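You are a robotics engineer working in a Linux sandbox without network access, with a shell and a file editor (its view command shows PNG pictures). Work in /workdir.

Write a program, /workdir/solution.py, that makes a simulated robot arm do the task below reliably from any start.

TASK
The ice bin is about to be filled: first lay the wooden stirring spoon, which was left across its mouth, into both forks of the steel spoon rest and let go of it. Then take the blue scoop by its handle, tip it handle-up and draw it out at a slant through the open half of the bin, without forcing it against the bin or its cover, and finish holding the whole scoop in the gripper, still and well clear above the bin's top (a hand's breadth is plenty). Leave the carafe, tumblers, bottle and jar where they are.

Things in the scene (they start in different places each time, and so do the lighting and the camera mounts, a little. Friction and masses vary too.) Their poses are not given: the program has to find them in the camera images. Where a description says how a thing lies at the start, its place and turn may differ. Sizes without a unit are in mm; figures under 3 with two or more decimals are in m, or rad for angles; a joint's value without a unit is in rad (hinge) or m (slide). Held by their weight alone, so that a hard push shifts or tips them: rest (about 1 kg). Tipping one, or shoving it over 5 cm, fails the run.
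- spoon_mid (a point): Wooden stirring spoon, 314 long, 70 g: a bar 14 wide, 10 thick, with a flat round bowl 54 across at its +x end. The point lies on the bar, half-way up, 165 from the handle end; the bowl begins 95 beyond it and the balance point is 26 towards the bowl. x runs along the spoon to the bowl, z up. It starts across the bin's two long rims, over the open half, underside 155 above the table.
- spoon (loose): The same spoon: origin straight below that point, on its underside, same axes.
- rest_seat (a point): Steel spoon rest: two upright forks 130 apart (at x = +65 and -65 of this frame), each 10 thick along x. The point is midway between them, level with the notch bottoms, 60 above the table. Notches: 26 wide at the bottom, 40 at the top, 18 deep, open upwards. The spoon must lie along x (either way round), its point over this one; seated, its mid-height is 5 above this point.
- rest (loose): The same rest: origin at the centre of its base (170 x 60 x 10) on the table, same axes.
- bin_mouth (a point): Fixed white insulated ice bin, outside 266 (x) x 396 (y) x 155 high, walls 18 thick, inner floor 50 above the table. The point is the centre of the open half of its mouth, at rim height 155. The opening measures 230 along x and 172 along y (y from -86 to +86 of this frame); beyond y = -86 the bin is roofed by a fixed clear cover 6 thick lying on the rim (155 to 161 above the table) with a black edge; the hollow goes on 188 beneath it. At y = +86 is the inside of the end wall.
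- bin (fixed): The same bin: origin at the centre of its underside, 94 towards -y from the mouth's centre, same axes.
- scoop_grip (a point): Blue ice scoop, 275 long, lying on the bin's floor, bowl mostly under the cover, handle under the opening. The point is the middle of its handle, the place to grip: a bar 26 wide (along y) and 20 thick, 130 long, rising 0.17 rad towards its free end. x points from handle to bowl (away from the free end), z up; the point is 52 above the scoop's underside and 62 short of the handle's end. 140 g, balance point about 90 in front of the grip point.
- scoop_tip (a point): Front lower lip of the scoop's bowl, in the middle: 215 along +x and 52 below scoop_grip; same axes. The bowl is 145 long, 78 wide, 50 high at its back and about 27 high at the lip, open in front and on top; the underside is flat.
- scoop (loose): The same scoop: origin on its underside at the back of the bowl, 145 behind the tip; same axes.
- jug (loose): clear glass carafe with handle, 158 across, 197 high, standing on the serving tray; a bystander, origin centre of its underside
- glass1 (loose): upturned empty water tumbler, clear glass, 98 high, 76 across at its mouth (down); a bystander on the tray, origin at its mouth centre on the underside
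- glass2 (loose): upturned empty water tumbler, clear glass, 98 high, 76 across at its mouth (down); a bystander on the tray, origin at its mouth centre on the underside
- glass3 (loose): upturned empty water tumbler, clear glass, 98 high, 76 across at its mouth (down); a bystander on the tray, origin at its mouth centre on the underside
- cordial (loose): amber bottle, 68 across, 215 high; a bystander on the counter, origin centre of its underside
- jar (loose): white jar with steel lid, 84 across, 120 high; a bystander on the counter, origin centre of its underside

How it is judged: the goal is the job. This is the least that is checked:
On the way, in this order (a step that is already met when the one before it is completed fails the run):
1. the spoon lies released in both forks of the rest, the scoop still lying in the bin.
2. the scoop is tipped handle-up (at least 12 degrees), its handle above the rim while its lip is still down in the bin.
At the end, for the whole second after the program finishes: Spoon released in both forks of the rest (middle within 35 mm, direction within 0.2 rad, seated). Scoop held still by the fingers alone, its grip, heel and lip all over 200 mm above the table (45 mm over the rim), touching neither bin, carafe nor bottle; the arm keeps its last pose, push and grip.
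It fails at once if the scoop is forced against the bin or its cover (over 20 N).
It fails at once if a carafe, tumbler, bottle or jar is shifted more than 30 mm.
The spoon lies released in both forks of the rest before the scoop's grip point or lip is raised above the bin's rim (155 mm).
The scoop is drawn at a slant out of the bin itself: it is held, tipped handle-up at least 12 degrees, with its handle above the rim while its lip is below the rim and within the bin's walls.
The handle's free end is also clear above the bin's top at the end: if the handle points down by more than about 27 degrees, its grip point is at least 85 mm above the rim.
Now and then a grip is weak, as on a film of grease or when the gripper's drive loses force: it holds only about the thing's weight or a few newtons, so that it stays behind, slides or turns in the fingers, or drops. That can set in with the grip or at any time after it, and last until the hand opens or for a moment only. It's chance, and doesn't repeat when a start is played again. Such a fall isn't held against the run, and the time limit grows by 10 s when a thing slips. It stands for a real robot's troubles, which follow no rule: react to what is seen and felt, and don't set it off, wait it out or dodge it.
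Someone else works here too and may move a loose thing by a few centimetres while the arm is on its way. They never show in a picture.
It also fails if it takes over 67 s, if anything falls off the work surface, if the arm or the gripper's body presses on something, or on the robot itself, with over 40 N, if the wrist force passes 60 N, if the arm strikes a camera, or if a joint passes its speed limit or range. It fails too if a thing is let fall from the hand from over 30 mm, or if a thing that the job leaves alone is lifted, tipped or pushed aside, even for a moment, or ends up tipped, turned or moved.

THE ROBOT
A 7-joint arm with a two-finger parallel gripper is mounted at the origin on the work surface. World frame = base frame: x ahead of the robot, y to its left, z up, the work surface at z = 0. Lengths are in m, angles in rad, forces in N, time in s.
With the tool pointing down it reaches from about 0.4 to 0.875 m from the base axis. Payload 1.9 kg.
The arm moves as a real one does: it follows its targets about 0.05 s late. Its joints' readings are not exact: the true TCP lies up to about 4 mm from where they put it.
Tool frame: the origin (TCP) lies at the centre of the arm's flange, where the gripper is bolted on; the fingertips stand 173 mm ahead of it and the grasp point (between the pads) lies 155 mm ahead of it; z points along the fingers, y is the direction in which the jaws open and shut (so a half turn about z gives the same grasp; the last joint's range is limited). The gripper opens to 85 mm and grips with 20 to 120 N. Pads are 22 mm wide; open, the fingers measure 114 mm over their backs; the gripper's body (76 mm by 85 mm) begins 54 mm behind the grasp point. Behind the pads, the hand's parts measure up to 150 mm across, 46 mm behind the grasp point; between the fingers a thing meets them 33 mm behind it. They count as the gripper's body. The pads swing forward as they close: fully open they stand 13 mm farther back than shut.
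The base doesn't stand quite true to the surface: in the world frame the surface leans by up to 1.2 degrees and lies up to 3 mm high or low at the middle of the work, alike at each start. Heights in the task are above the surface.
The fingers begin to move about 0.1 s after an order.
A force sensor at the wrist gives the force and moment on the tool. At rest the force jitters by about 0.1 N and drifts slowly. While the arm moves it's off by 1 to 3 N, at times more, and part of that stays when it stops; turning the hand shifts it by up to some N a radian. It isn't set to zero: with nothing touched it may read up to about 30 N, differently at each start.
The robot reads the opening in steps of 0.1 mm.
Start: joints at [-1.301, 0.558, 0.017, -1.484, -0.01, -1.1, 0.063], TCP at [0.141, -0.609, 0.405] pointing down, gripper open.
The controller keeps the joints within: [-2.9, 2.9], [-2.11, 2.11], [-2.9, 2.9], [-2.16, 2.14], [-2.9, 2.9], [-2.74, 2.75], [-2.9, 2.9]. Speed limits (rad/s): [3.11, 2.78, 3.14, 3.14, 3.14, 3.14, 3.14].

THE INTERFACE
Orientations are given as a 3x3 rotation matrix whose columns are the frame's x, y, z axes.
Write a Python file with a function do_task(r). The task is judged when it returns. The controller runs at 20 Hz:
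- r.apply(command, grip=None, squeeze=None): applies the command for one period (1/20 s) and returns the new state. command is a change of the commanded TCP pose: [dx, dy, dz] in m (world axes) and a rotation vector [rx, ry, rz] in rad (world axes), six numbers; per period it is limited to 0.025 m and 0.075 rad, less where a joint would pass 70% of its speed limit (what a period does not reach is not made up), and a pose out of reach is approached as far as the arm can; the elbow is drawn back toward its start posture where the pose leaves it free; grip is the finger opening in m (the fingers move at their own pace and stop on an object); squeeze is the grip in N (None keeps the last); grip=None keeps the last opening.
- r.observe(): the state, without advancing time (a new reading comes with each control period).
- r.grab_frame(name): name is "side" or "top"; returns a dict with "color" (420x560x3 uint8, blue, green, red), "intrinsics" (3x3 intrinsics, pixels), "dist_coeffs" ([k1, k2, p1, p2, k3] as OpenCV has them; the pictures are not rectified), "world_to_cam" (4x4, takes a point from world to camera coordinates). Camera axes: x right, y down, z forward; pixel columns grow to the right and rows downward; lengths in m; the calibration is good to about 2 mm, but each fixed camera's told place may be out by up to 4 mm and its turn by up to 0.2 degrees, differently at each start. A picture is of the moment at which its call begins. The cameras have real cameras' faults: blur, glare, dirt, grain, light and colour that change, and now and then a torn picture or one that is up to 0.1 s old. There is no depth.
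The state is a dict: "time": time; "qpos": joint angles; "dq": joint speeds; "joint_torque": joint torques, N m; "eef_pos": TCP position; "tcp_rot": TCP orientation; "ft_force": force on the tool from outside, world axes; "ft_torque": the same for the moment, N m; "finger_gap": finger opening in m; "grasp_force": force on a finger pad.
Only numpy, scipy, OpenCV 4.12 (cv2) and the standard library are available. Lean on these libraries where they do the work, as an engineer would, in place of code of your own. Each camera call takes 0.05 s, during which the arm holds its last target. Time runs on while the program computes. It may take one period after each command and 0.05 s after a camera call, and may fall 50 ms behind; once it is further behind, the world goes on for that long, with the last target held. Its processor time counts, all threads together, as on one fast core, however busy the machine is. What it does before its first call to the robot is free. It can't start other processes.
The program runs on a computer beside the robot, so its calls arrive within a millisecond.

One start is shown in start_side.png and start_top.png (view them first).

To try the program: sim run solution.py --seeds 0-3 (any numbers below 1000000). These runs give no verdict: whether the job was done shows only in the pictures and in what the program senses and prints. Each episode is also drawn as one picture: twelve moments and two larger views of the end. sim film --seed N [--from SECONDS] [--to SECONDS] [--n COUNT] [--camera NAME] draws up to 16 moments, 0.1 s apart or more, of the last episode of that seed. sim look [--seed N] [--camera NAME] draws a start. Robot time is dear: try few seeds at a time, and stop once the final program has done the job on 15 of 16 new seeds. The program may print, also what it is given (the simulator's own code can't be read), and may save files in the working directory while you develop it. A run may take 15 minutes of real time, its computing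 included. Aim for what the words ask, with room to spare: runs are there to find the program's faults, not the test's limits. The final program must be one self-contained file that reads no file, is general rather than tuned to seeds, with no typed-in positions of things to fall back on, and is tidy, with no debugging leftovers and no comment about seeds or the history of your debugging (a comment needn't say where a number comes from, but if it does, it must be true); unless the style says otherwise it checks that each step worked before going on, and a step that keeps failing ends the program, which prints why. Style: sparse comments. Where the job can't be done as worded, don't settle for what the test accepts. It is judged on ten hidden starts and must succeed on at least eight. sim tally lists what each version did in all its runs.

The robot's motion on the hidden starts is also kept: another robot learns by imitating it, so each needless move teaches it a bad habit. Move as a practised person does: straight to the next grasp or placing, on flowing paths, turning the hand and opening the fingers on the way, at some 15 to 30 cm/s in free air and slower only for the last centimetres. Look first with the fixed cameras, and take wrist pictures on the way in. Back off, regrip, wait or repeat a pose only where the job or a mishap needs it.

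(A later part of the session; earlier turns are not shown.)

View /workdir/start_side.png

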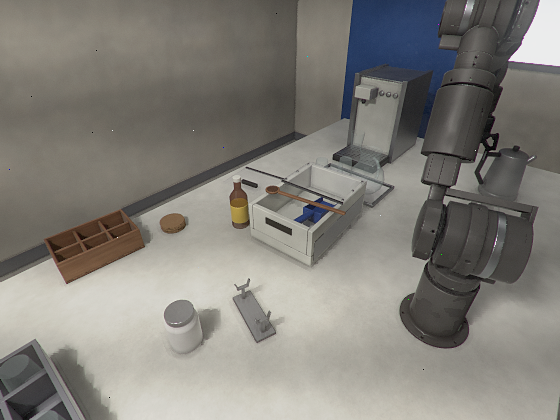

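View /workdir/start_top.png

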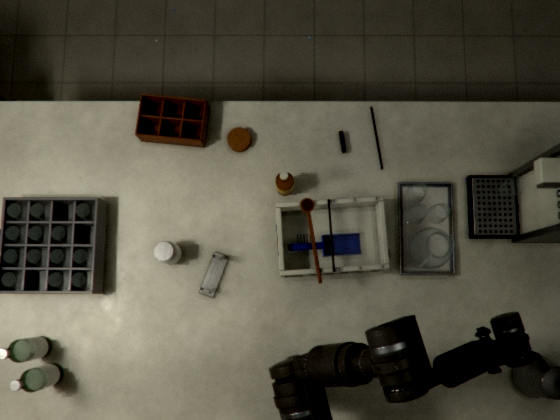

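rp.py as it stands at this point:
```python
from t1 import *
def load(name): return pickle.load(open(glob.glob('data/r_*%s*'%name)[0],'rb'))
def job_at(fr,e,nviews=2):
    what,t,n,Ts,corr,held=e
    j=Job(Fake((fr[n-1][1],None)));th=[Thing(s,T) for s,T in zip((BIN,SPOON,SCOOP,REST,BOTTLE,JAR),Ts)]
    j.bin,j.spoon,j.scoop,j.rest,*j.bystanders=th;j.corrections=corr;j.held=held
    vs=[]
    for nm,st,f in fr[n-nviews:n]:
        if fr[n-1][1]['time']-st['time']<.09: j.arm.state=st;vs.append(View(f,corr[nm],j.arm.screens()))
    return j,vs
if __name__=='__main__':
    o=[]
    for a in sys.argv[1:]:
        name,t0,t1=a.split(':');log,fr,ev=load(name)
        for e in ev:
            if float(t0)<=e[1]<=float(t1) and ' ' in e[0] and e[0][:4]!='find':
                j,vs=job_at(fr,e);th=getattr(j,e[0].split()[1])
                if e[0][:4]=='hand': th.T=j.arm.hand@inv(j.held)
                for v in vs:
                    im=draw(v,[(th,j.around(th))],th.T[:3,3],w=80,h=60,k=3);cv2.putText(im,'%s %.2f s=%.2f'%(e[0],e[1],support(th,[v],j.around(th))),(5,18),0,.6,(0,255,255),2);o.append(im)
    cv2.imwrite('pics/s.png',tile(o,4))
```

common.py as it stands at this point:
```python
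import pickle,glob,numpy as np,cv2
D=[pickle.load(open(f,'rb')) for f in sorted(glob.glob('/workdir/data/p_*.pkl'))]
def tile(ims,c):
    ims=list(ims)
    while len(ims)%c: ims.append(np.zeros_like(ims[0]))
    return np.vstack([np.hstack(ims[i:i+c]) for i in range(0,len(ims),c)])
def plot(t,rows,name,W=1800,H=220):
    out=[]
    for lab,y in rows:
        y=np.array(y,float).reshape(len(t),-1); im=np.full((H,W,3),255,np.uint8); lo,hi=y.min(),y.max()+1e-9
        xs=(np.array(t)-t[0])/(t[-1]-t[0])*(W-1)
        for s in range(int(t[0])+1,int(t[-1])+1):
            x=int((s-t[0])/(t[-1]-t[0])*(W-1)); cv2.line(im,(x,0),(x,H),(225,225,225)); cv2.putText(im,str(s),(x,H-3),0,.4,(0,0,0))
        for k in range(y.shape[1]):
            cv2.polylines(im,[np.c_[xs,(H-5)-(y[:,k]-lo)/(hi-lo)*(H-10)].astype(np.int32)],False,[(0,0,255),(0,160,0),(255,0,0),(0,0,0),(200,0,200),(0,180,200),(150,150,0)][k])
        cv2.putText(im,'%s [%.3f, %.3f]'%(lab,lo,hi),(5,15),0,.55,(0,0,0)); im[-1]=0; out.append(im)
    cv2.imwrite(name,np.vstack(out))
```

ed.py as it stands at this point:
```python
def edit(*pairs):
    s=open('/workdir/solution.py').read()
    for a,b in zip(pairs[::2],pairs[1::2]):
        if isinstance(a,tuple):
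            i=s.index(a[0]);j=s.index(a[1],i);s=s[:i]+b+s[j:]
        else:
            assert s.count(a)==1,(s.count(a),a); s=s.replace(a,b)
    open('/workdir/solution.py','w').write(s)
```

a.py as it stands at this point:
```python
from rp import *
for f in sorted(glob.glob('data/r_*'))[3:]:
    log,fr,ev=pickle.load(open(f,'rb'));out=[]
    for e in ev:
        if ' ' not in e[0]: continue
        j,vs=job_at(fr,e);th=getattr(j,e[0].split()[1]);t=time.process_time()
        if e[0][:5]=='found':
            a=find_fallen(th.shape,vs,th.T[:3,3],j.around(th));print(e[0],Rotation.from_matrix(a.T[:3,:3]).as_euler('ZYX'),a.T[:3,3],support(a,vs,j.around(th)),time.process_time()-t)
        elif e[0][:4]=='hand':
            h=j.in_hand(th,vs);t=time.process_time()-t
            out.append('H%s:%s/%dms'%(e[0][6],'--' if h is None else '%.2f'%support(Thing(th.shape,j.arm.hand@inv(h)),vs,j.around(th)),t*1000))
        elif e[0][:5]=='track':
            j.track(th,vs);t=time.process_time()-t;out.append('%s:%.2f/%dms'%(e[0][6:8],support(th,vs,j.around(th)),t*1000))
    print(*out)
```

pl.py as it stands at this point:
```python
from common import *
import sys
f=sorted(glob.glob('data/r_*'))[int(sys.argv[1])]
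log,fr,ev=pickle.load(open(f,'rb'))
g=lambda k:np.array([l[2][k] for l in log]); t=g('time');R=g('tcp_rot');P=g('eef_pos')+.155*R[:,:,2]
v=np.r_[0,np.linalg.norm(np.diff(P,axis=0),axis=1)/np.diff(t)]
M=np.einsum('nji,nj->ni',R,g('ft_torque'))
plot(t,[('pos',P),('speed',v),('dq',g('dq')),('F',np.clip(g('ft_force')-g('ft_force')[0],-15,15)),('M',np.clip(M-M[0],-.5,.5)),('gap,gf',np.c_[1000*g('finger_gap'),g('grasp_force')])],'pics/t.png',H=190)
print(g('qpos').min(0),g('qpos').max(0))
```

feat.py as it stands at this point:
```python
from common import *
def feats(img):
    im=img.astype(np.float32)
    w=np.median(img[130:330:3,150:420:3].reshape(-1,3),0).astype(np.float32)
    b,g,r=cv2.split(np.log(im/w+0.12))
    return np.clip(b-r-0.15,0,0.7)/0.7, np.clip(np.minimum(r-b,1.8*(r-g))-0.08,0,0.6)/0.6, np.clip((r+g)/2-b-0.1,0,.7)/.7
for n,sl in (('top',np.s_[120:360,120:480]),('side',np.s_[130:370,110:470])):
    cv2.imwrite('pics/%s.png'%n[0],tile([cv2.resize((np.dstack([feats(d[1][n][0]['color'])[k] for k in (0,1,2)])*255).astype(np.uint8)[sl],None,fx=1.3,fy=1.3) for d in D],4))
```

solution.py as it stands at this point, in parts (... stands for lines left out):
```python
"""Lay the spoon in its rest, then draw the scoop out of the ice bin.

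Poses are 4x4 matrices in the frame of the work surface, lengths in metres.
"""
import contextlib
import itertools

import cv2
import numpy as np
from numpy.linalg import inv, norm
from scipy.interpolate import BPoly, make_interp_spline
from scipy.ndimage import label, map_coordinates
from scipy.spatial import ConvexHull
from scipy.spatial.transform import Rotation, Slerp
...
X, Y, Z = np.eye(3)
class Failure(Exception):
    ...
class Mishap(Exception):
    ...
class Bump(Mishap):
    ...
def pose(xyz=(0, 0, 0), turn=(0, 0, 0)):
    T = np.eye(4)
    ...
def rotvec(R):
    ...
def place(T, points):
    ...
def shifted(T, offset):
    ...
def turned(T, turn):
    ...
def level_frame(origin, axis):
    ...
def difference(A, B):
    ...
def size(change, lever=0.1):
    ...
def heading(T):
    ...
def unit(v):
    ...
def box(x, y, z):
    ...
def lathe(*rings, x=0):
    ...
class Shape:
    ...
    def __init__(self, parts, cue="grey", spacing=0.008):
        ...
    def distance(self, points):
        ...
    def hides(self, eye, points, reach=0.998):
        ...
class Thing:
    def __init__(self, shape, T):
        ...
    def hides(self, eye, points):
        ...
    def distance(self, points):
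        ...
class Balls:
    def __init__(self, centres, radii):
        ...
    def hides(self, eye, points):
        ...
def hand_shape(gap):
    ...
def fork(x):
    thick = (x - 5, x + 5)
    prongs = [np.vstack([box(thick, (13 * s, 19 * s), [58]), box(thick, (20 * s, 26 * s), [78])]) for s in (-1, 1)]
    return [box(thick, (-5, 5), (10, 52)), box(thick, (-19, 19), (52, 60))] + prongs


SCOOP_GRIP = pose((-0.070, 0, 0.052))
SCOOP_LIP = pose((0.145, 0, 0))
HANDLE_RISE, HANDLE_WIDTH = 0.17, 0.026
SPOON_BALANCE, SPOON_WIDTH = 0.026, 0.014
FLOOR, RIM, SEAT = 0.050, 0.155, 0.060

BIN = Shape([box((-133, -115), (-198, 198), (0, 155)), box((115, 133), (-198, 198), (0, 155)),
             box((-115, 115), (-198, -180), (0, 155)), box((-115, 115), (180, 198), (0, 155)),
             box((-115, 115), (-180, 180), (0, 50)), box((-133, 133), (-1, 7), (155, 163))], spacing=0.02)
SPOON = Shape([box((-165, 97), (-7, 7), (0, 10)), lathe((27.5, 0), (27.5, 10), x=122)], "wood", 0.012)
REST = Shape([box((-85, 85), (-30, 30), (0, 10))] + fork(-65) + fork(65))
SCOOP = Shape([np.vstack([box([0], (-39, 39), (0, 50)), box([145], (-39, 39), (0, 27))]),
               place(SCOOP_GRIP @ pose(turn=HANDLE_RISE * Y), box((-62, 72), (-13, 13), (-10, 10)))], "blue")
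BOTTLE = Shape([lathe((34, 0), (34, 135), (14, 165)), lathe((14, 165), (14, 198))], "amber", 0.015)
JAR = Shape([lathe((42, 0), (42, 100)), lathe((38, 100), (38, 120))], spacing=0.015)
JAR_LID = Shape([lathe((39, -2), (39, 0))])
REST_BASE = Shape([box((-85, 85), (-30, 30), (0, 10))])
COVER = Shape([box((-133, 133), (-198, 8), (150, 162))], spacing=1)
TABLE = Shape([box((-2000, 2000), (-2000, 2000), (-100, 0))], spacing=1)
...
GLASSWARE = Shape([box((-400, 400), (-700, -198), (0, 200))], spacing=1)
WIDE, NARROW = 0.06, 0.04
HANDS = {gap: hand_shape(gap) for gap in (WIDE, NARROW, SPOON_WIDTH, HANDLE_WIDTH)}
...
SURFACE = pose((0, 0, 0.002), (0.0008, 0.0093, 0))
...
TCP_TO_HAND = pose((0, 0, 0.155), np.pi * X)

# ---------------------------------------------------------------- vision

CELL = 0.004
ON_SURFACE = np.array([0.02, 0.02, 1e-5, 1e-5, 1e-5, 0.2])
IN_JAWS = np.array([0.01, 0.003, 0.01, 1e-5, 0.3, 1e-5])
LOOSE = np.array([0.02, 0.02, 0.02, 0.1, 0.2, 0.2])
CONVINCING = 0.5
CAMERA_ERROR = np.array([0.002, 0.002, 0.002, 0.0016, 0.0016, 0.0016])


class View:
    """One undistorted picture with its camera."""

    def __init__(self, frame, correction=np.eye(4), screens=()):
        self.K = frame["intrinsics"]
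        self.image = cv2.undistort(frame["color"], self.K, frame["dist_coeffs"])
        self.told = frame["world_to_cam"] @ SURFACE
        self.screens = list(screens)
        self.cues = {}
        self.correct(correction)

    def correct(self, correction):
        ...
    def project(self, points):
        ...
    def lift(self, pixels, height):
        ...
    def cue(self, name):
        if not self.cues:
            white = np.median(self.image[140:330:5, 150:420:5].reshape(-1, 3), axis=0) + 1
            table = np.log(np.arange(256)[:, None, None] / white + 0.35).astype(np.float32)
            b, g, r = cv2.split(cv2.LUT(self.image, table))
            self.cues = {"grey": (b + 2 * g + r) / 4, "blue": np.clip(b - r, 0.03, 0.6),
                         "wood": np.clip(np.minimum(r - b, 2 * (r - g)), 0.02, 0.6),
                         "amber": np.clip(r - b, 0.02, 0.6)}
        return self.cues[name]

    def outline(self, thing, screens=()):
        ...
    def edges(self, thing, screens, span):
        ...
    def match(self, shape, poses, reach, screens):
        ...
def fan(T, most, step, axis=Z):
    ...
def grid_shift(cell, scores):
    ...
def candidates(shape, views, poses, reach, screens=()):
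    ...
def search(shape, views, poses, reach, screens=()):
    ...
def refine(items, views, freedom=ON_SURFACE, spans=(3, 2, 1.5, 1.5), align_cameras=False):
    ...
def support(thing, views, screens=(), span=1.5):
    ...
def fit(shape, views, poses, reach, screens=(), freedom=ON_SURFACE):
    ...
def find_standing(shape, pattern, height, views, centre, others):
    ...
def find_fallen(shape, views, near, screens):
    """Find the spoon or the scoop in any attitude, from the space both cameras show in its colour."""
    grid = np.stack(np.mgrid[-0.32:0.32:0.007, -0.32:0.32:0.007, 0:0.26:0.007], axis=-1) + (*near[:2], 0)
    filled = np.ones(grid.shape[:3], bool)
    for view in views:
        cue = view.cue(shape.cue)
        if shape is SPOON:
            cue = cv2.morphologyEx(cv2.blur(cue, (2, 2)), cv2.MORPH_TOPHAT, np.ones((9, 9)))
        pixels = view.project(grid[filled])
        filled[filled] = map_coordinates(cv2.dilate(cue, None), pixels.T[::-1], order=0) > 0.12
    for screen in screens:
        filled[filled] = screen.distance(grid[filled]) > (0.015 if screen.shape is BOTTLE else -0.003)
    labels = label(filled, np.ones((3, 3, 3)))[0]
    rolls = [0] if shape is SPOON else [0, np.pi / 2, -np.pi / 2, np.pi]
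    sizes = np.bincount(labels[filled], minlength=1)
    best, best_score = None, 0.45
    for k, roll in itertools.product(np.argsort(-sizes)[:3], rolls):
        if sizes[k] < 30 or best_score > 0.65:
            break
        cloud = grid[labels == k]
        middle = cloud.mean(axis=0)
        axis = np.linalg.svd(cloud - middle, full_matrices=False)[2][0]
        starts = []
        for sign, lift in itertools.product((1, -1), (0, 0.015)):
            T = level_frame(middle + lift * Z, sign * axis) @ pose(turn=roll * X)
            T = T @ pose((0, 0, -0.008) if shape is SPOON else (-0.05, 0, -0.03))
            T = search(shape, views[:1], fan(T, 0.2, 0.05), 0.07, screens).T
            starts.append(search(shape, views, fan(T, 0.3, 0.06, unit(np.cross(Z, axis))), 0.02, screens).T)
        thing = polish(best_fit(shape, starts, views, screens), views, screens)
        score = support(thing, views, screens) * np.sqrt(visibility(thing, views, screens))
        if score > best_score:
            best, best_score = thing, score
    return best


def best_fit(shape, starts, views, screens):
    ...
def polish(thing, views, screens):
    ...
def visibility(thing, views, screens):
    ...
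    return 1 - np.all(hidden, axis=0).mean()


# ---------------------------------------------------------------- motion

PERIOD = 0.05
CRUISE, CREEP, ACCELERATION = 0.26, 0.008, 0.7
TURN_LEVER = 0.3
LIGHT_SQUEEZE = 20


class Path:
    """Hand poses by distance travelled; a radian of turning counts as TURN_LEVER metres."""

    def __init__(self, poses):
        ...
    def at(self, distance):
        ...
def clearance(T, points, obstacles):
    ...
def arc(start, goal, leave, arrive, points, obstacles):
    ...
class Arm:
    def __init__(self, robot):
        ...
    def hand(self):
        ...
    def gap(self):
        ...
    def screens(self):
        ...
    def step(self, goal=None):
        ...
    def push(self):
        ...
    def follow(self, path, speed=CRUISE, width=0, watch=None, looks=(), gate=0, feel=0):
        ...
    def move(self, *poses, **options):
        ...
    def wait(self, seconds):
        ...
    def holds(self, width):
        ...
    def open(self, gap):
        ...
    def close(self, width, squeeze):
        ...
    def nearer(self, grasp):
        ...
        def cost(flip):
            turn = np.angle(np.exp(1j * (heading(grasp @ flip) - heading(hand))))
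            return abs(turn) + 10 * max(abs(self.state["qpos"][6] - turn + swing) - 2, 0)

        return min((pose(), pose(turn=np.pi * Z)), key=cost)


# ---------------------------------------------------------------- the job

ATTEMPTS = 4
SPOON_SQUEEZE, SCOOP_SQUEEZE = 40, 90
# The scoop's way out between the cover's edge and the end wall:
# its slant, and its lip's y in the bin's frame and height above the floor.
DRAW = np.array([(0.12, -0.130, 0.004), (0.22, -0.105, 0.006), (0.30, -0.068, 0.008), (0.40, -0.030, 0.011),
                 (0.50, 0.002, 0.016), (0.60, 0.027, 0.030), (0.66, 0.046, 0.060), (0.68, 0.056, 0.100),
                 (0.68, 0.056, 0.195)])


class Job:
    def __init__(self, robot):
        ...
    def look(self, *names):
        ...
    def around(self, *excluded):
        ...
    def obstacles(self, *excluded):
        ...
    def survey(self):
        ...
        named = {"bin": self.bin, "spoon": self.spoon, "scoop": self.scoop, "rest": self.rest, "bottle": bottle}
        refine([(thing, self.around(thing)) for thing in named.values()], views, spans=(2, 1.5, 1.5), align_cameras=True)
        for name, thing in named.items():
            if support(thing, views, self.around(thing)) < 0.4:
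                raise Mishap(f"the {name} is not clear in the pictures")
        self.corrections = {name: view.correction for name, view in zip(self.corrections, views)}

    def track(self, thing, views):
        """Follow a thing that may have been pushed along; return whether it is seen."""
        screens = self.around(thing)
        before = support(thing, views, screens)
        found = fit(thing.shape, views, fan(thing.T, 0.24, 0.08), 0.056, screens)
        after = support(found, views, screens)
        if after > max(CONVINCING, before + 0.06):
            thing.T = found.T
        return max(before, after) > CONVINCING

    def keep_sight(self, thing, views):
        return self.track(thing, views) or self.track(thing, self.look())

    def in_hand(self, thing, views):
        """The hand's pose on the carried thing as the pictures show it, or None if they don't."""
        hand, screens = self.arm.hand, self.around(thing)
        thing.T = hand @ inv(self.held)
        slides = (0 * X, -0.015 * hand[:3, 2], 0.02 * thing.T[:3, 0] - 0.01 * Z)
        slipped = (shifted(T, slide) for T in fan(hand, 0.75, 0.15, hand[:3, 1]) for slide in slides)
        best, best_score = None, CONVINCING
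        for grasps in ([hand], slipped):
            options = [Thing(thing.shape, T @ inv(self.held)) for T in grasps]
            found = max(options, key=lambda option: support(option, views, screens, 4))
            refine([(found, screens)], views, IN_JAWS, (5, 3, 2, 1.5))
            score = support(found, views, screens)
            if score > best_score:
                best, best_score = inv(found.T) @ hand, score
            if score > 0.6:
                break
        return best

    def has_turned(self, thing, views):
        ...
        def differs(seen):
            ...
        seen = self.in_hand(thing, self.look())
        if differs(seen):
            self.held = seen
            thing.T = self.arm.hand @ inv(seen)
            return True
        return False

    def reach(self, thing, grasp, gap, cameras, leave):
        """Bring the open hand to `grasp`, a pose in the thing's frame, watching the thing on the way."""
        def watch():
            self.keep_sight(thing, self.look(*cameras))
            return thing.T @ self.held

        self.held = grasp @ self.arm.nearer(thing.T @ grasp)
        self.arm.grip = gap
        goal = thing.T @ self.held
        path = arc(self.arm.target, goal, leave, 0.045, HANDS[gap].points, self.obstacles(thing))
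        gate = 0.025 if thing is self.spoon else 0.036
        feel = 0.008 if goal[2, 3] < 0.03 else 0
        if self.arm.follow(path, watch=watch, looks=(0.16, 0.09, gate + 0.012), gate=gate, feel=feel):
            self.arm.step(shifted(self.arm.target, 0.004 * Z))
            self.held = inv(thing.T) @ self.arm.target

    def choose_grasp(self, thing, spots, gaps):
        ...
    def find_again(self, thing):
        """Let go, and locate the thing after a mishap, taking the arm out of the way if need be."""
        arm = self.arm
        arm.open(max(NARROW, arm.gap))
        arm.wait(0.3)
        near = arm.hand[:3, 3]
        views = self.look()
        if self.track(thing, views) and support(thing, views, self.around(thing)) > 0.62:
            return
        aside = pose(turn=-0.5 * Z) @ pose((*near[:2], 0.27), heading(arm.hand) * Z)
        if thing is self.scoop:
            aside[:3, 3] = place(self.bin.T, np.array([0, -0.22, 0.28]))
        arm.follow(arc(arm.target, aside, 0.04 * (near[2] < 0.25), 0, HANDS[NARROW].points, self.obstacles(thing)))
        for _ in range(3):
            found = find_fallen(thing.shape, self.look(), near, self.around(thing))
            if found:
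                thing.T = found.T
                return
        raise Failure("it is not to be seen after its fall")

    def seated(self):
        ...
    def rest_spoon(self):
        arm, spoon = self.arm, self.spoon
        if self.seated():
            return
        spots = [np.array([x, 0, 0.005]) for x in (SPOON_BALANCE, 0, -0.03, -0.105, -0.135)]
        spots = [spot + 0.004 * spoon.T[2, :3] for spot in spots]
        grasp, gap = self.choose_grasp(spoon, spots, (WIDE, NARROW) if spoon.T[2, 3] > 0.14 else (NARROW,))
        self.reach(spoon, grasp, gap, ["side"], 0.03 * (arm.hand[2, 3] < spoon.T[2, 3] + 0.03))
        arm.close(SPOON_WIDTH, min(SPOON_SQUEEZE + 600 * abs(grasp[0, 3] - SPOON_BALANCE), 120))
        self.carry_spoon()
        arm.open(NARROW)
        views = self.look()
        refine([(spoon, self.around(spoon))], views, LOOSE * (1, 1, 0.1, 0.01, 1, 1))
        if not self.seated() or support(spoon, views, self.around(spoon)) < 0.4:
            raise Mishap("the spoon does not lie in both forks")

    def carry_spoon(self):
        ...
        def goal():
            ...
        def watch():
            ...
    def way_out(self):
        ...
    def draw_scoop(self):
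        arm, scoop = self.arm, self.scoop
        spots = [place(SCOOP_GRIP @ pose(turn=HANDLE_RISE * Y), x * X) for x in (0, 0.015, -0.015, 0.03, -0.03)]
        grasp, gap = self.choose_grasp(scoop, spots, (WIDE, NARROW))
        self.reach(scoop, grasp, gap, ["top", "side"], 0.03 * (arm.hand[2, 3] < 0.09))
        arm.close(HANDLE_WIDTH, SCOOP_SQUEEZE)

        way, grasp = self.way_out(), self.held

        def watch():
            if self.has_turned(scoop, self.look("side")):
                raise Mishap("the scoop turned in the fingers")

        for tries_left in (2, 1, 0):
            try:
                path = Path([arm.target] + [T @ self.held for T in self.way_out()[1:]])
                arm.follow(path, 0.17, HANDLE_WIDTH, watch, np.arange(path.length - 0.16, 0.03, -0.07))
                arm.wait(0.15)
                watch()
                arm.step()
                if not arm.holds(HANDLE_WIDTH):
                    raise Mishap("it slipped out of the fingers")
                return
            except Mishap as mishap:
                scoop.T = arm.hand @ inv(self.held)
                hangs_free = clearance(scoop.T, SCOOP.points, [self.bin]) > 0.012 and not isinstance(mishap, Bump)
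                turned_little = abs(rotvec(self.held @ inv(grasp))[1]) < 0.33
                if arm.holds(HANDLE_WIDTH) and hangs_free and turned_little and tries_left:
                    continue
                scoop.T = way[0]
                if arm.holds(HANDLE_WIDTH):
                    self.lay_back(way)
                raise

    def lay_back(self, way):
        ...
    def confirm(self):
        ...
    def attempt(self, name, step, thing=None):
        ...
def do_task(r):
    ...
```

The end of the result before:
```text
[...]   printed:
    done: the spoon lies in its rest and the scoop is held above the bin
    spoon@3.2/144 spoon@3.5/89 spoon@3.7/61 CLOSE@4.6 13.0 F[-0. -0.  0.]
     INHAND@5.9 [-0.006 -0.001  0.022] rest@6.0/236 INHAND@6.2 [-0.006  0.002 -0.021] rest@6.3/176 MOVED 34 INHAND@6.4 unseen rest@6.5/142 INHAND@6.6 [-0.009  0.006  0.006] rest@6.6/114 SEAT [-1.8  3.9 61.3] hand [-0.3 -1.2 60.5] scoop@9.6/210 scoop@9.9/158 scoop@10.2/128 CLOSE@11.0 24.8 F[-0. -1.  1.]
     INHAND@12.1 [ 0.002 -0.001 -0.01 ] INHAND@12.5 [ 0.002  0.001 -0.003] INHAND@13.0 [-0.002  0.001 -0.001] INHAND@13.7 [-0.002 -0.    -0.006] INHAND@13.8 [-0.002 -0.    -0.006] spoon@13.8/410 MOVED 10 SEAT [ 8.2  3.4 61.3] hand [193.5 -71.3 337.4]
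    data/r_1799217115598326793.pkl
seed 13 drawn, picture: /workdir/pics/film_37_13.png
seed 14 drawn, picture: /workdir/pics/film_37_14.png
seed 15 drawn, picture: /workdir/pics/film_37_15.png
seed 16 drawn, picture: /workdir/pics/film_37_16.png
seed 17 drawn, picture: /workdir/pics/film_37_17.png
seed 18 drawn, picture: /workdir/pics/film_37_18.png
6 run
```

```bash
cd /workdir; sed -i "s/^f=.*/f=glob.glob('data\/r_*%s*'%sys.argv[1])[0]/" pl.py; python3 pl.py 95005017334; cp pics/t.png pics/u.png; python3 pl.py 84265145212; python3 -c "
import cv2,numpy as np
cv2.imwrite('pics/t.png',np.vstack([cv2.imread('pics/%s.png'%n)[np.r_[190:380,570:1140]] for n in 'ut']))"; python3 rp.py 84265145212:12.3:14.7 115621594840:14.4:14.9 95005017334:12.4:12.6
cat > gaps.py <<'E'
from common import *
import sys
for f in sorted(glob.glob('data/r_*'))[-int(sys.argv[1]):]:
    log,fr,ev=pickle.load(open(f,'rb'));t=np.array([l[2]['time'] for l in log]);ft=np.array([x[1]['time'] for x in fr])
    print('%.2f'%t[0],*['%.1f:+%.2f'%(a,b-a-.05-.05*np.sum((ft>=a-1e-6)&(ft<b-1e-6))) for a,b in zip(t,t[1:]) if b-a-.05-.05*np.sum((ft>=a-1e-6)&(ft<b-1e-6))>.01])
E
python3 gaps.py 7
```

View /workdir/pics/t.png

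View /workdir/pics/s.png

```text
[-1.30078226  0.25614335 -0.01537485 -1.91143006 -0.17505694 -1.29308092
 -1.70547242] [ 0.52087191  0.73736967  0.36170238 -1.43537414  0.60547933 -0.69389481
  0.71723182]
[-1.30083013  0.25936221 -0.2707722  -1.99061516 -0.16245421 -1.64619415
  0.02676599] [ 0.61291546  0.70356494  0.29023475 -1.29910478  0.55956939 -0.53579923
  1.29885925]
0.61 6.5:+0.05 6.8:+0.06 10.7:+0.05 13.1:+0.08 16.8:+0.05 17.3:+0.05
0.62 6.6:+0.05 7.1:+0.06 10.4:+0.05
0.57 6.4:+0.05 6.6:+0.05 6.8:+0.05 7.1:+0.05 10.3:+0.05 10.7:+0.05
0.61 5.8:+0.05 6.1:+0.06 6.4:+0.05 9.5:+0.05 9.9:+0.05 10.2:+0.07 10.4:+0.05 13.2:+0.08
0.53 6.0:+0.05 6.2:+0.06 6.4:+0.05 10.3:+0.05 14.6:+0.38
0.55 5.8:+0.07 6.2:+0.06 6.4:+0.05 9.4:+0.06 9.8:+0.05 10.0:+0.05
0.58 6.2:+0.05 6.5:+0.07 9.9:+0.05 10.2:+0.05 10.5:+0.05 10.8:+0.06 13.6:+0.05
```

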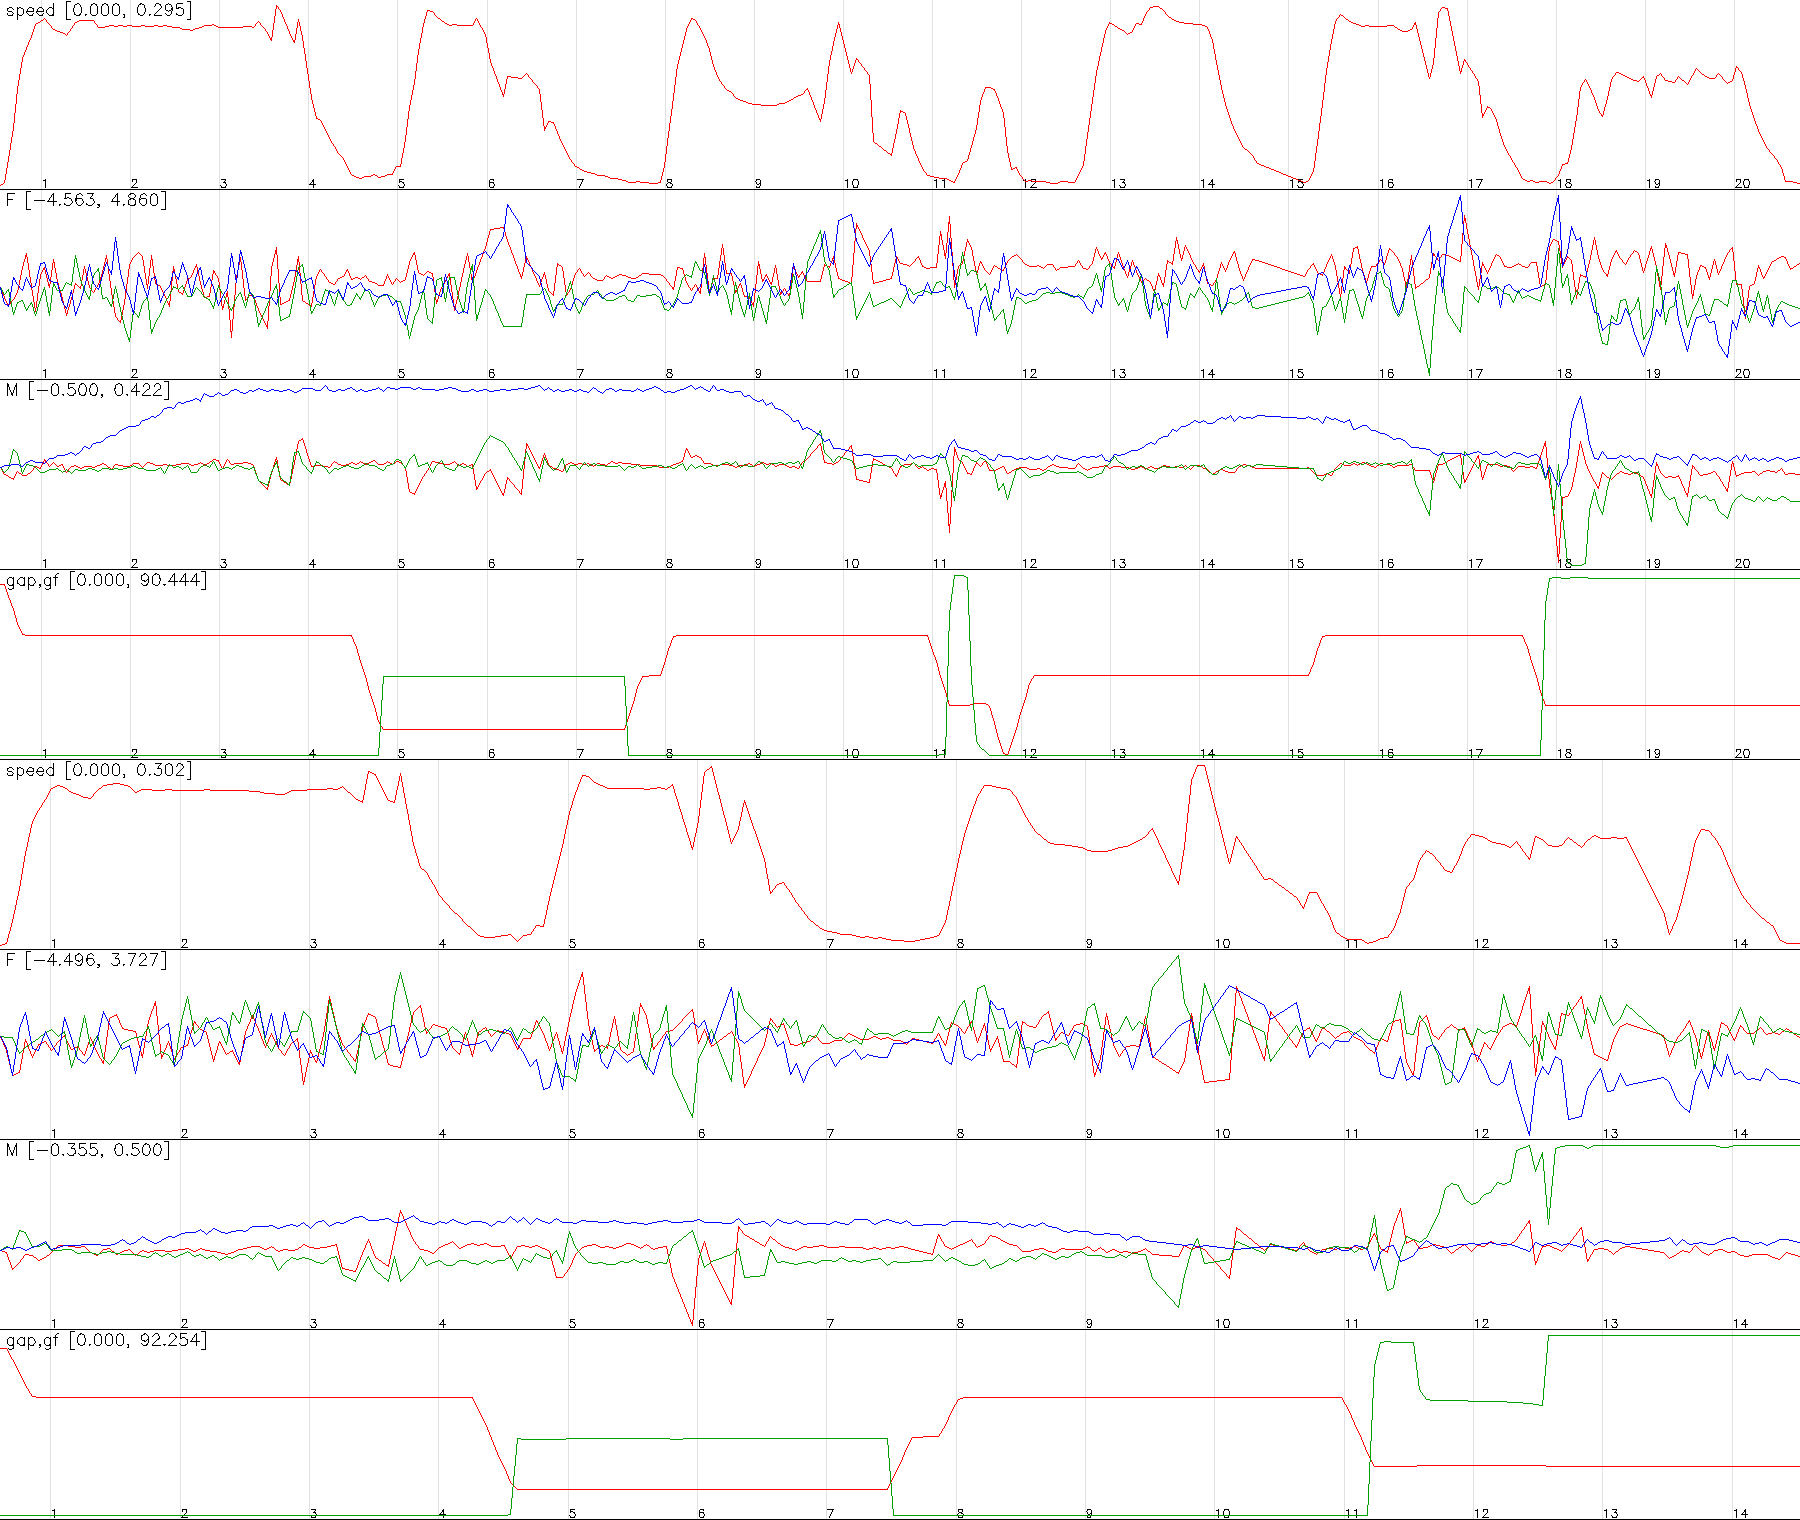

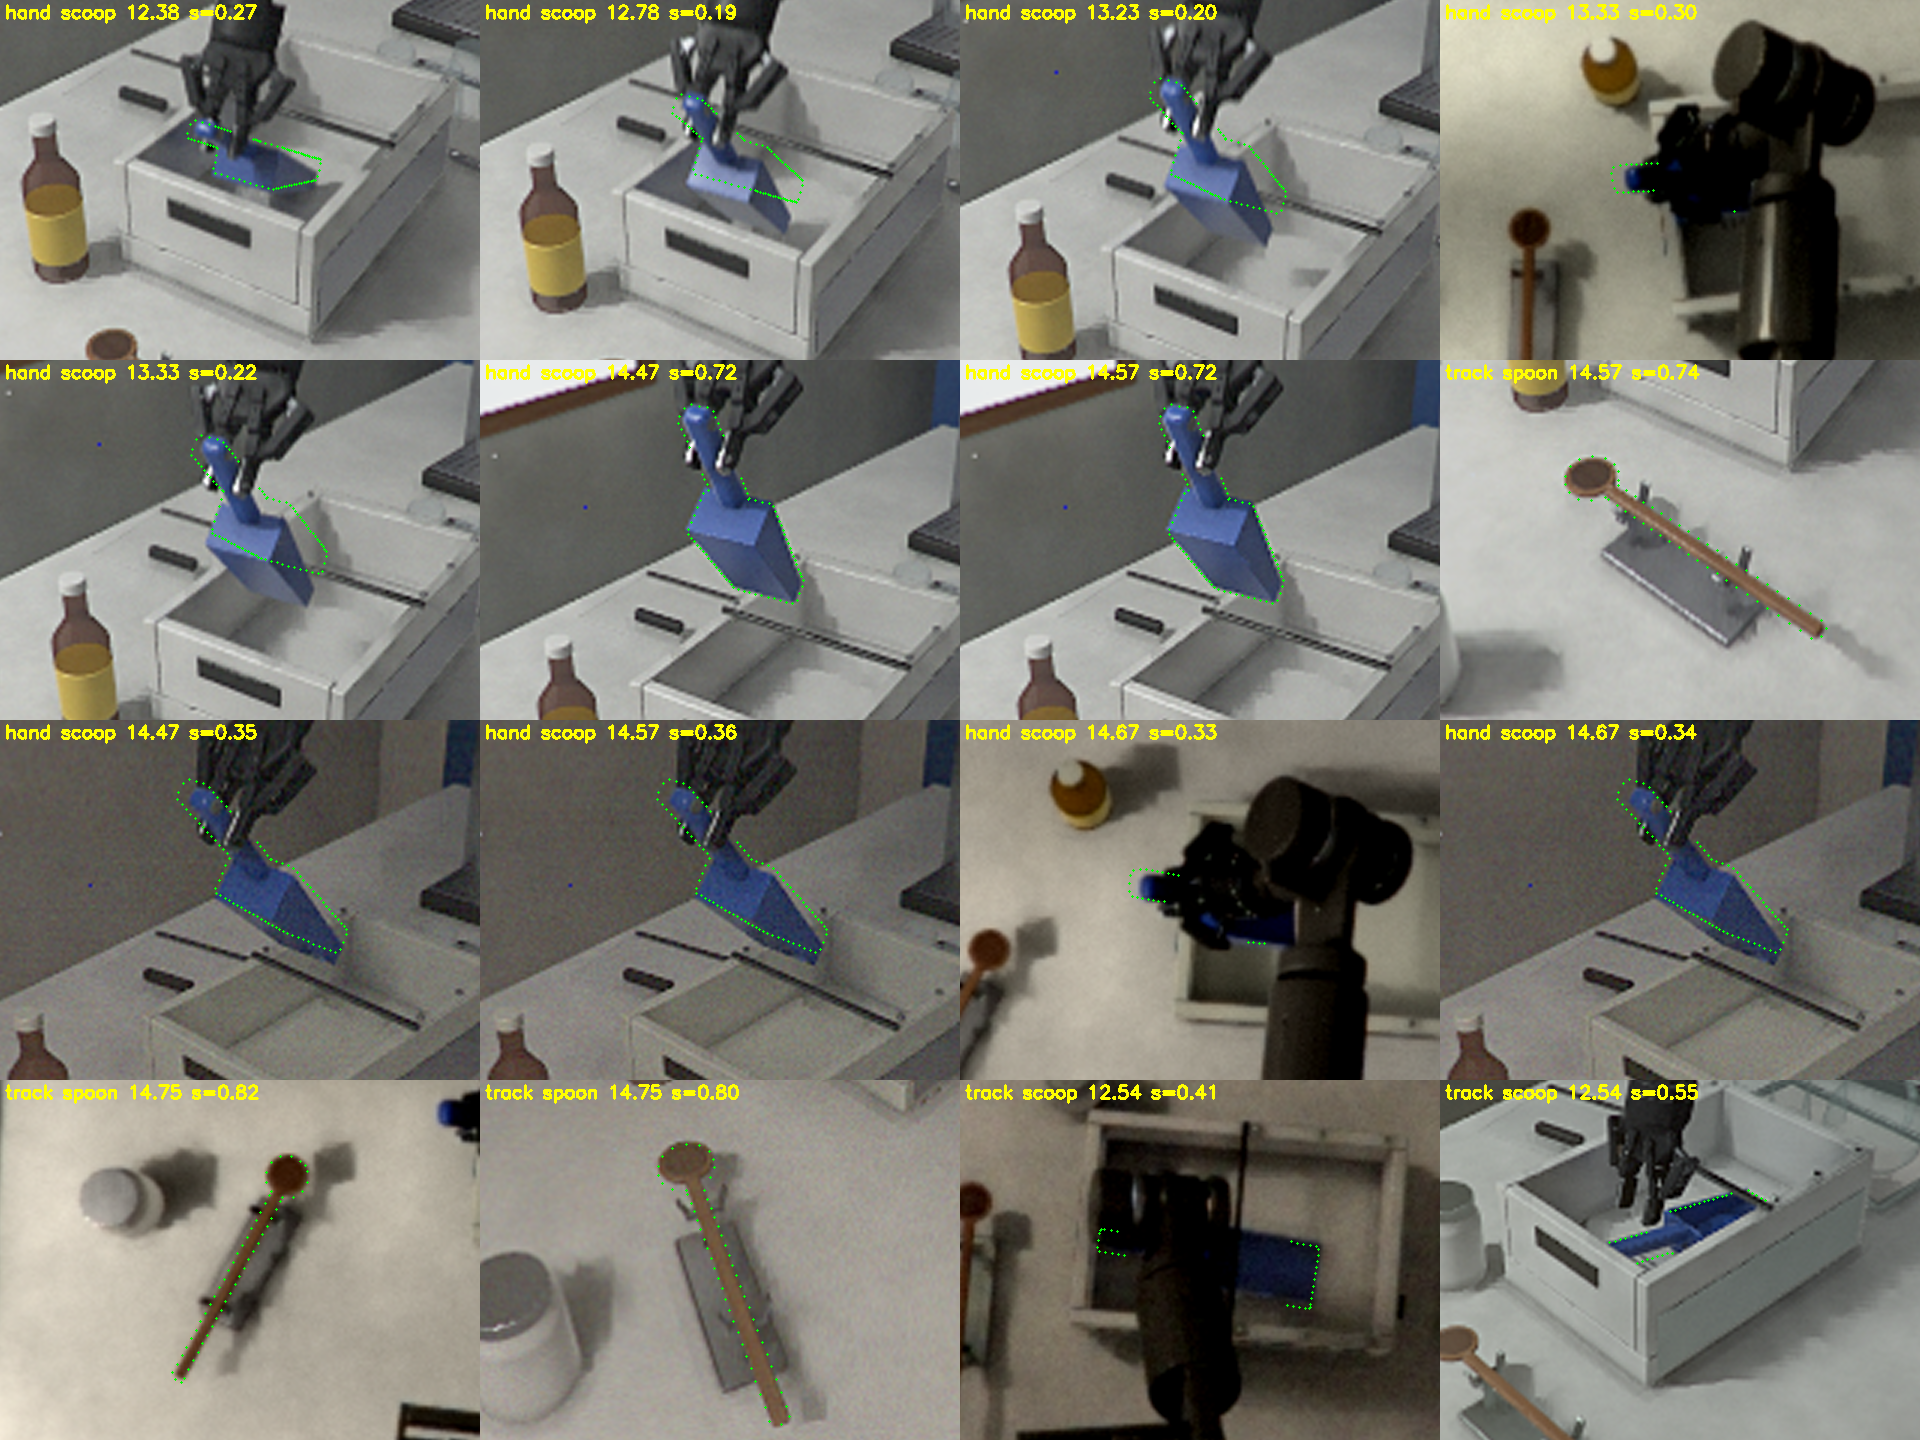

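```bash
cd /workdir; python3 - <<'E'
from ed import edit
edit("box((-62, 72), (-13, 13), (-10, 10)))], \"blue\")","""np.vstack([
                   box((-56, 72), (-13, 13), (-4, 4)), box((-56, 72), (-6, 6), (-10, 10)),
                   box([-62], (-6, 6), (-4, 4))]))], "blue")""",
'''        self.image = cv2.undistort(frame["color"], self.K, frame["dist_coeffs"])
''','''        maps = undistortion(tuple(self.K.flat), tuple(frame["dist_coeffs"]), frame["color"].shape[1::-1])
        self.image = cv2.remap(frame["color"], *maps, cv2.INTER_LINEAR)
        white = np.median(self.image[140:330:5, 150:420:5].reshape(-1, 3), axis=0) + 1
        table = np.log(np.arange(256)[:, None, None] / white + 0.35).astype(np.float32)
        self.channels = cv2.split(cv2.LUT(self.image, table))
''',
("        if not self.cues:","        return self.cues[name]"),'''        if name not in self.cues:
            self.cues[name] = CUES[name](*self.channels)
''',
'''

class View:''','''# What each kind of thing stands out in, from the logarithms of the white-balanced channels.
CUES = {"grey": lambda b, g, r: (b + 2 * g + r) / 4,
        "blue": lambda b, g, r: np.clip(b - r, 0.03, 0.6),
        "wood": lambda b, g, r: np.clip(np.minimum(r - b, 2 * (r - g)), 0.02, 0.6),
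        "amber": lambda b, g, r: np.clip(r - b, 0.02, 0.6)}


@functools.cache
def undistortion(intrinsics, distortion, extent):
    K = np.reshape(intrinsics, (3, 3))
    return cv2.initUndistortRectifyMap(K, np.array(distortion), None, K, extent, cv2.CV_16SC2)


class View:''',
"import itertools","import functools\nimport itertools",
"CONVINCING = 0.5","CONVINCING = 0.45",
"TURN_LEVER = 0.3","TURN_LEVER = 0.25",
"        slides = (0 * X, -0.015 * hand[:3, 2], 0.02 * thing.T[:3, 0] - 0.01 * Z)\n","""        slides = [np.zeros(3)]
        if thing is self.scoop:
            slides += [-0.015 * hand[:3, 2], 0.02 * thing.T[:3, 0] - 0.01 * Z]
""",
'''        found = fit(thing.shape, views, fan(thing.T, 0.24''','''        if thing is self.rest and before > 0.78:
            return True
        found = fit(thing.shape, views, fan(thing.T, 0.24''',
"        if after > max(CONVINCING, before + 0.06):\n","        if after > max(CONVINCING, before + 0.06) and size(difference(found.T, thing.T)) > tolerance:\n",
"def track(self, thing, views):","def track(self, thing, views, tolerance=0.002):",
("    def keep_sight","    def in_hand"),'''    def keep_sight(self, thing, views):
        """Track by the side camera alone unless that leaves doubt; the bin hides much of the scoop from it."""
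        before = thing.T
        seen = self.track(thing, views, 0.002 if thing is self.rest else 0.007)
        if not seen or (thing is self.scoop and thing.T is not before):
            thing.T = before
            self.track(thing, self.look())

''',
"grasp, gap, cameras, leave)","grasp, gap, leave)","self.keep_sight(thing, self.look(*cameras))",'self.keep_sight(thing, self.look("side"))',
'gap, ["side"], 0.03','gap, 0.03','gap, ["top", "side"], 0.03','gap, 0.03',
"and support(thing, views, self.around(thing)) > 0.62:","and support(thing, views[1:], self.around(thing)) > 0.55:",
"(0.12, -0.130, 0.004), (0.22, -0.105, 0.006), (0.30, -0.068, 0.008), (0.40, -0.030, 0.011),","(0.04, -0.150, 0.006), (0.13, -0.130, 0.008), (0.22, -0.102, 0.009), (0.30, -0.064, 0.010),",
("                 (0.50, 0.002","\n\nclass Job"),"""                 (0.40, -0.028, 0.012), (0.50, 0.002, 0.017), (0.60, 0.027, 0.030), (0.66, 0.046, 0.060),
                 (0.68, 0.056, 0.100), (0.68, 0.056, 0.195)])
""",
'''        if score > best_score:
            best, best_score = thing, score
''','''        if score > best_score:
            # The jaws will square up whatever roll is left.
            pivot = pose() if shape is SPOON else SCOOP_GRIP
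            thing.T = level_frame((thing.T @ pivot)[:3, 3], thing.T[:3, 0]) @ pose(turn=roll * X) @ inv(pivot)
            best, best_score = thing, score
''',
'''                if not arm.holds(HANDLE_WIDTH):
                    raise Mishap("it slipped out of the fingers")
''','''                if not arm.holds(HANDLE_WIDTH) or arm.state["grasp_force"] < 0.75 * SCOOP_SQUEEZE:
                    raise Mishap("the grip has given way")
''')
E
OMP_NUM_THREADS=1 python3 a.py | tail -12
cat > b.py <<'E'
from rp import *
rng=np.random.default_rng(0);R={}
for f in sorted(glob.glob('data/r_*'))[3:]:
    log,fr,ev=pickle.load(open(f,'rb'))
    for e in ev:
        if e[0][:5]!='track' or e[1]>11: continue
        j,vs=job_at(fr,e);vs=vs[-1:];th=getattr(j,e[0].split()[1])
        if not j.track(th,vs): print('unseen',f,e[:2]);continue
        T=th.T
        for k in range(3):
            a=rng.uniform(0,6.28);th.T=shifted(turned(T,rng.uniform(-.2,.2)*Z),rng.uniform(.012,.045)*np.array([np.cos(a),np.sin(a),0]));T0=th.T
            ok=j.track(th,vs,.007);d=inv(T)@th.T
            R.setdefault(e[0],[]).append([abs(d[0,3])*1e3,abs(d[1,3])*1e3,abs(heading(d)),not ok,ok and th.T is T0])
for k,v in R.items(): print(k,len(v),'\n',np.percentile(v,[50,90,98,100],axis=0))
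E
OMP_NUM_THREADS=1 python3 b.py
```

```text
sp:0.82/18ms sp:0.80/18ms sp:0.79/18ms Hp:0.66/5ms re:0.78/1ms Hp:0.62/5ms re:0.89/1ms Hp:0.71/5ms Hp:0.64/9ms re:0.88/2ms Hp:0.57/15ms re:0.87/1ms sc:0.69/39ms sc:0.66/38ms sc:0.64/38ms Hc:0.81/6ms Hc:0.84/6ms Hc:0.79/6ms Hc:0.84/6ms Hc:0.85/6ms sp:0.74/18ms
found scoop [-1.892  0.274  0.   ] [0.519 0.004 0.084] 0.7548636563050676 0.42594743800000057
sp:0.84/18ms sp:0.82/18ms sp:0.79/18ms Hp:0.62/5ms re:0.82/1ms Hp:0.63/5ms re:0.80/1ms Hp:0.59/15ms re:0.79/1ms sc:0.79/39ms sc:0.74/40ms sc:0.70/38ms Hc:0.83/5ms Hc:0.85/5ms Hc:0.89/5ms Hc:--/34ms Hc:--/65ms sc:0.15/38ms sc:0.65/35ms sc:0.59/35ms sc:0.56/35ms Hc:0.60/34ms Hc:0.68/5ms Hc:0.89/5ms Hc:0.89/6ms sp:0.78/18ms
found scoop [-1.776  0.015  0.   ] [ 0.53  -0.022  0.049] 0.7753458888094787 0.3951472339999995
sp:0.88/18ms sp:0.85/17ms sp:0.81/17ms Hp:0.45/14ms re:0.80/1ms Hp:0.57/14ms re:0.77/18ms Hp:0.63/4ms re:0.72/18ms sc:0.84/36ms sc:0.82/36ms sc:0.77/36ms Hc:0.76/5ms Hc:0.86/33ms Hc:0.77/62ms sc:0.81/37ms sc:0.78/38ms Hc:0.79/5ms Hc:0.86/5ms Hc:0.83/5ms Hc:0.90/5ms Hc:0.91/5ms sp:0.80/18ms
sp:0.66/19ms sp:0.66/19ms sp:0.65/18ms sp:0.56/18ms Hp:0.50/15ms re:0.83/1ms Hp:0.61/4ms re:0.82/1ms Hp:0.51/15ms re:0.81/1ms sc:0.76/38ms sc:0.73/38ms sc:0.70/38ms Hc:0.65/34ms Hc:0.63/5ms Hc:0.63/5ms Hc:0.85/5ms Hc:0.85/5ms sp:0.68/18ms
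sp:0.84/18ms sp:0.82/18ms sp:0.77/18ms Hp:--/15ms re:0.83/19ms Hp:--/15ms re:0.81/1ms Hp:--/15ms re:0.79/1ms Hp:0.60/15ms re:0.84/1ms sc:0.78/39ms sc:0.73/38ms sc:0.69/38ms Hc:0.85/5ms Hc:0.84/5ms Hc:0.73/5ms Hc:0.77/5ms Hc:0.80/5ms sp:0.67/18ms
sp:0.84/18ms sp:0.82/18ms sp:0.79/18ms Hp:0.49/15ms re:0.89/1ms Hp:0.52/15ms re:0.89/1ms Hp:--/15ms re:0.86/1ms sc:0.83/38ms sc:0.79/38ms sc:0.78/38ms sc:0.79/38ms Hc:0.82/5ms Hc:0.64/34ms Hc:0.84/34ms Hc:0.82/65ms Hc:0.92/5ms Hc:0.92/5ms sp:0.74/18ms
found scoop [-1.756  0.039  0.   ] [ 0.547 -0.018  0.05 ] 0.7652371987547039 0.42752155899999966
sp:0.85/18ms sp:0.82/17ms sp:0.79/17ms Hp:0.61/4ms re:0.87/20ms Hp:0.49/14ms re:0.87/1ms Hp:0.49/15ms re:0.86/1ms Hp:0.49/14ms re:0.85/1ms sc:0.76/38ms sc:0.71/38ms sc:0.67/38ms sc:0.65/38ms sc:0.65/38ms sc:0.63/39ms sc:0.63/39ms sc:0.69/39ms Hc:0.72/6ms Hc:0.79/6ms Hc:0.80/5ms Hc:0.91/5ms Hc:0.91/5ms sp:0.79/18ms
sp:0.84/18ms sp:0.83/18ms sp:0.81/18ms Hp:0.52/15ms re:0.82/1ms Hp:0.53/15ms re:0.80/19ms Hp:0.49/15ms re:0.79/1ms Hp:0.60/4ms re:0.85/1ms sc:0.84/39ms sc:0.82/39ms sc:0.81/39ms Hc:0.80/6ms Hc:0.86/6ms Hc:0.84/6ms Hc:0.91/6ms Hc:0.91/6ms sp:0.82/18ms
sp:0.81/19ms sp:0.80/18ms sp:0.77/18ms sp:0.75/18ms Hp:0.47/15ms re:0.87/1ms Hp:0.56/14ms re:0.88/1ms Hp:0.82/5ms re:0.87/1ms sc:0.77/39ms sc:0.76/39ms sc:0.77/39ms sc:0.81/38ms Hc:0.86/6ms Hc:0.80/5ms Hc:0.67/6ms Hc:0.83/6ms Hc:0.58/36ms Hc:0.51/67ms sp:0.81/36ms
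unseen data/r_1799215880964635625.pkl ('track spoon', 7.0417)
track spoon 159 
 [[1.827 0.749 0.006 0.    0.   ]
 [3.153 1.819 0.013 0.    0.   ]
 [3.595 2.173 0.017 0.    0.   ]
 [4.332 2.523 0.024 0.    0.   ]]
track rest 159 
 [[ 0.219  0.277  0.003  0.     0.   ]
 [ 0.635  1.762  0.018  0.     0.   ]
 [ 3.157  4.475  0.036  0.     0.   ]
 [ 9.641 12.729  0.112  0.     0.   ]]
track scoop 144 
 [[ 2.149  0.755  0.007  0.     0.   ]
 [20.79   6.201  0.043  0.     0.   ]
 [29.195 19.609  0.192  0.     0.   ]
 [42.934 38.052  0.326  1.     0.   ]]
```

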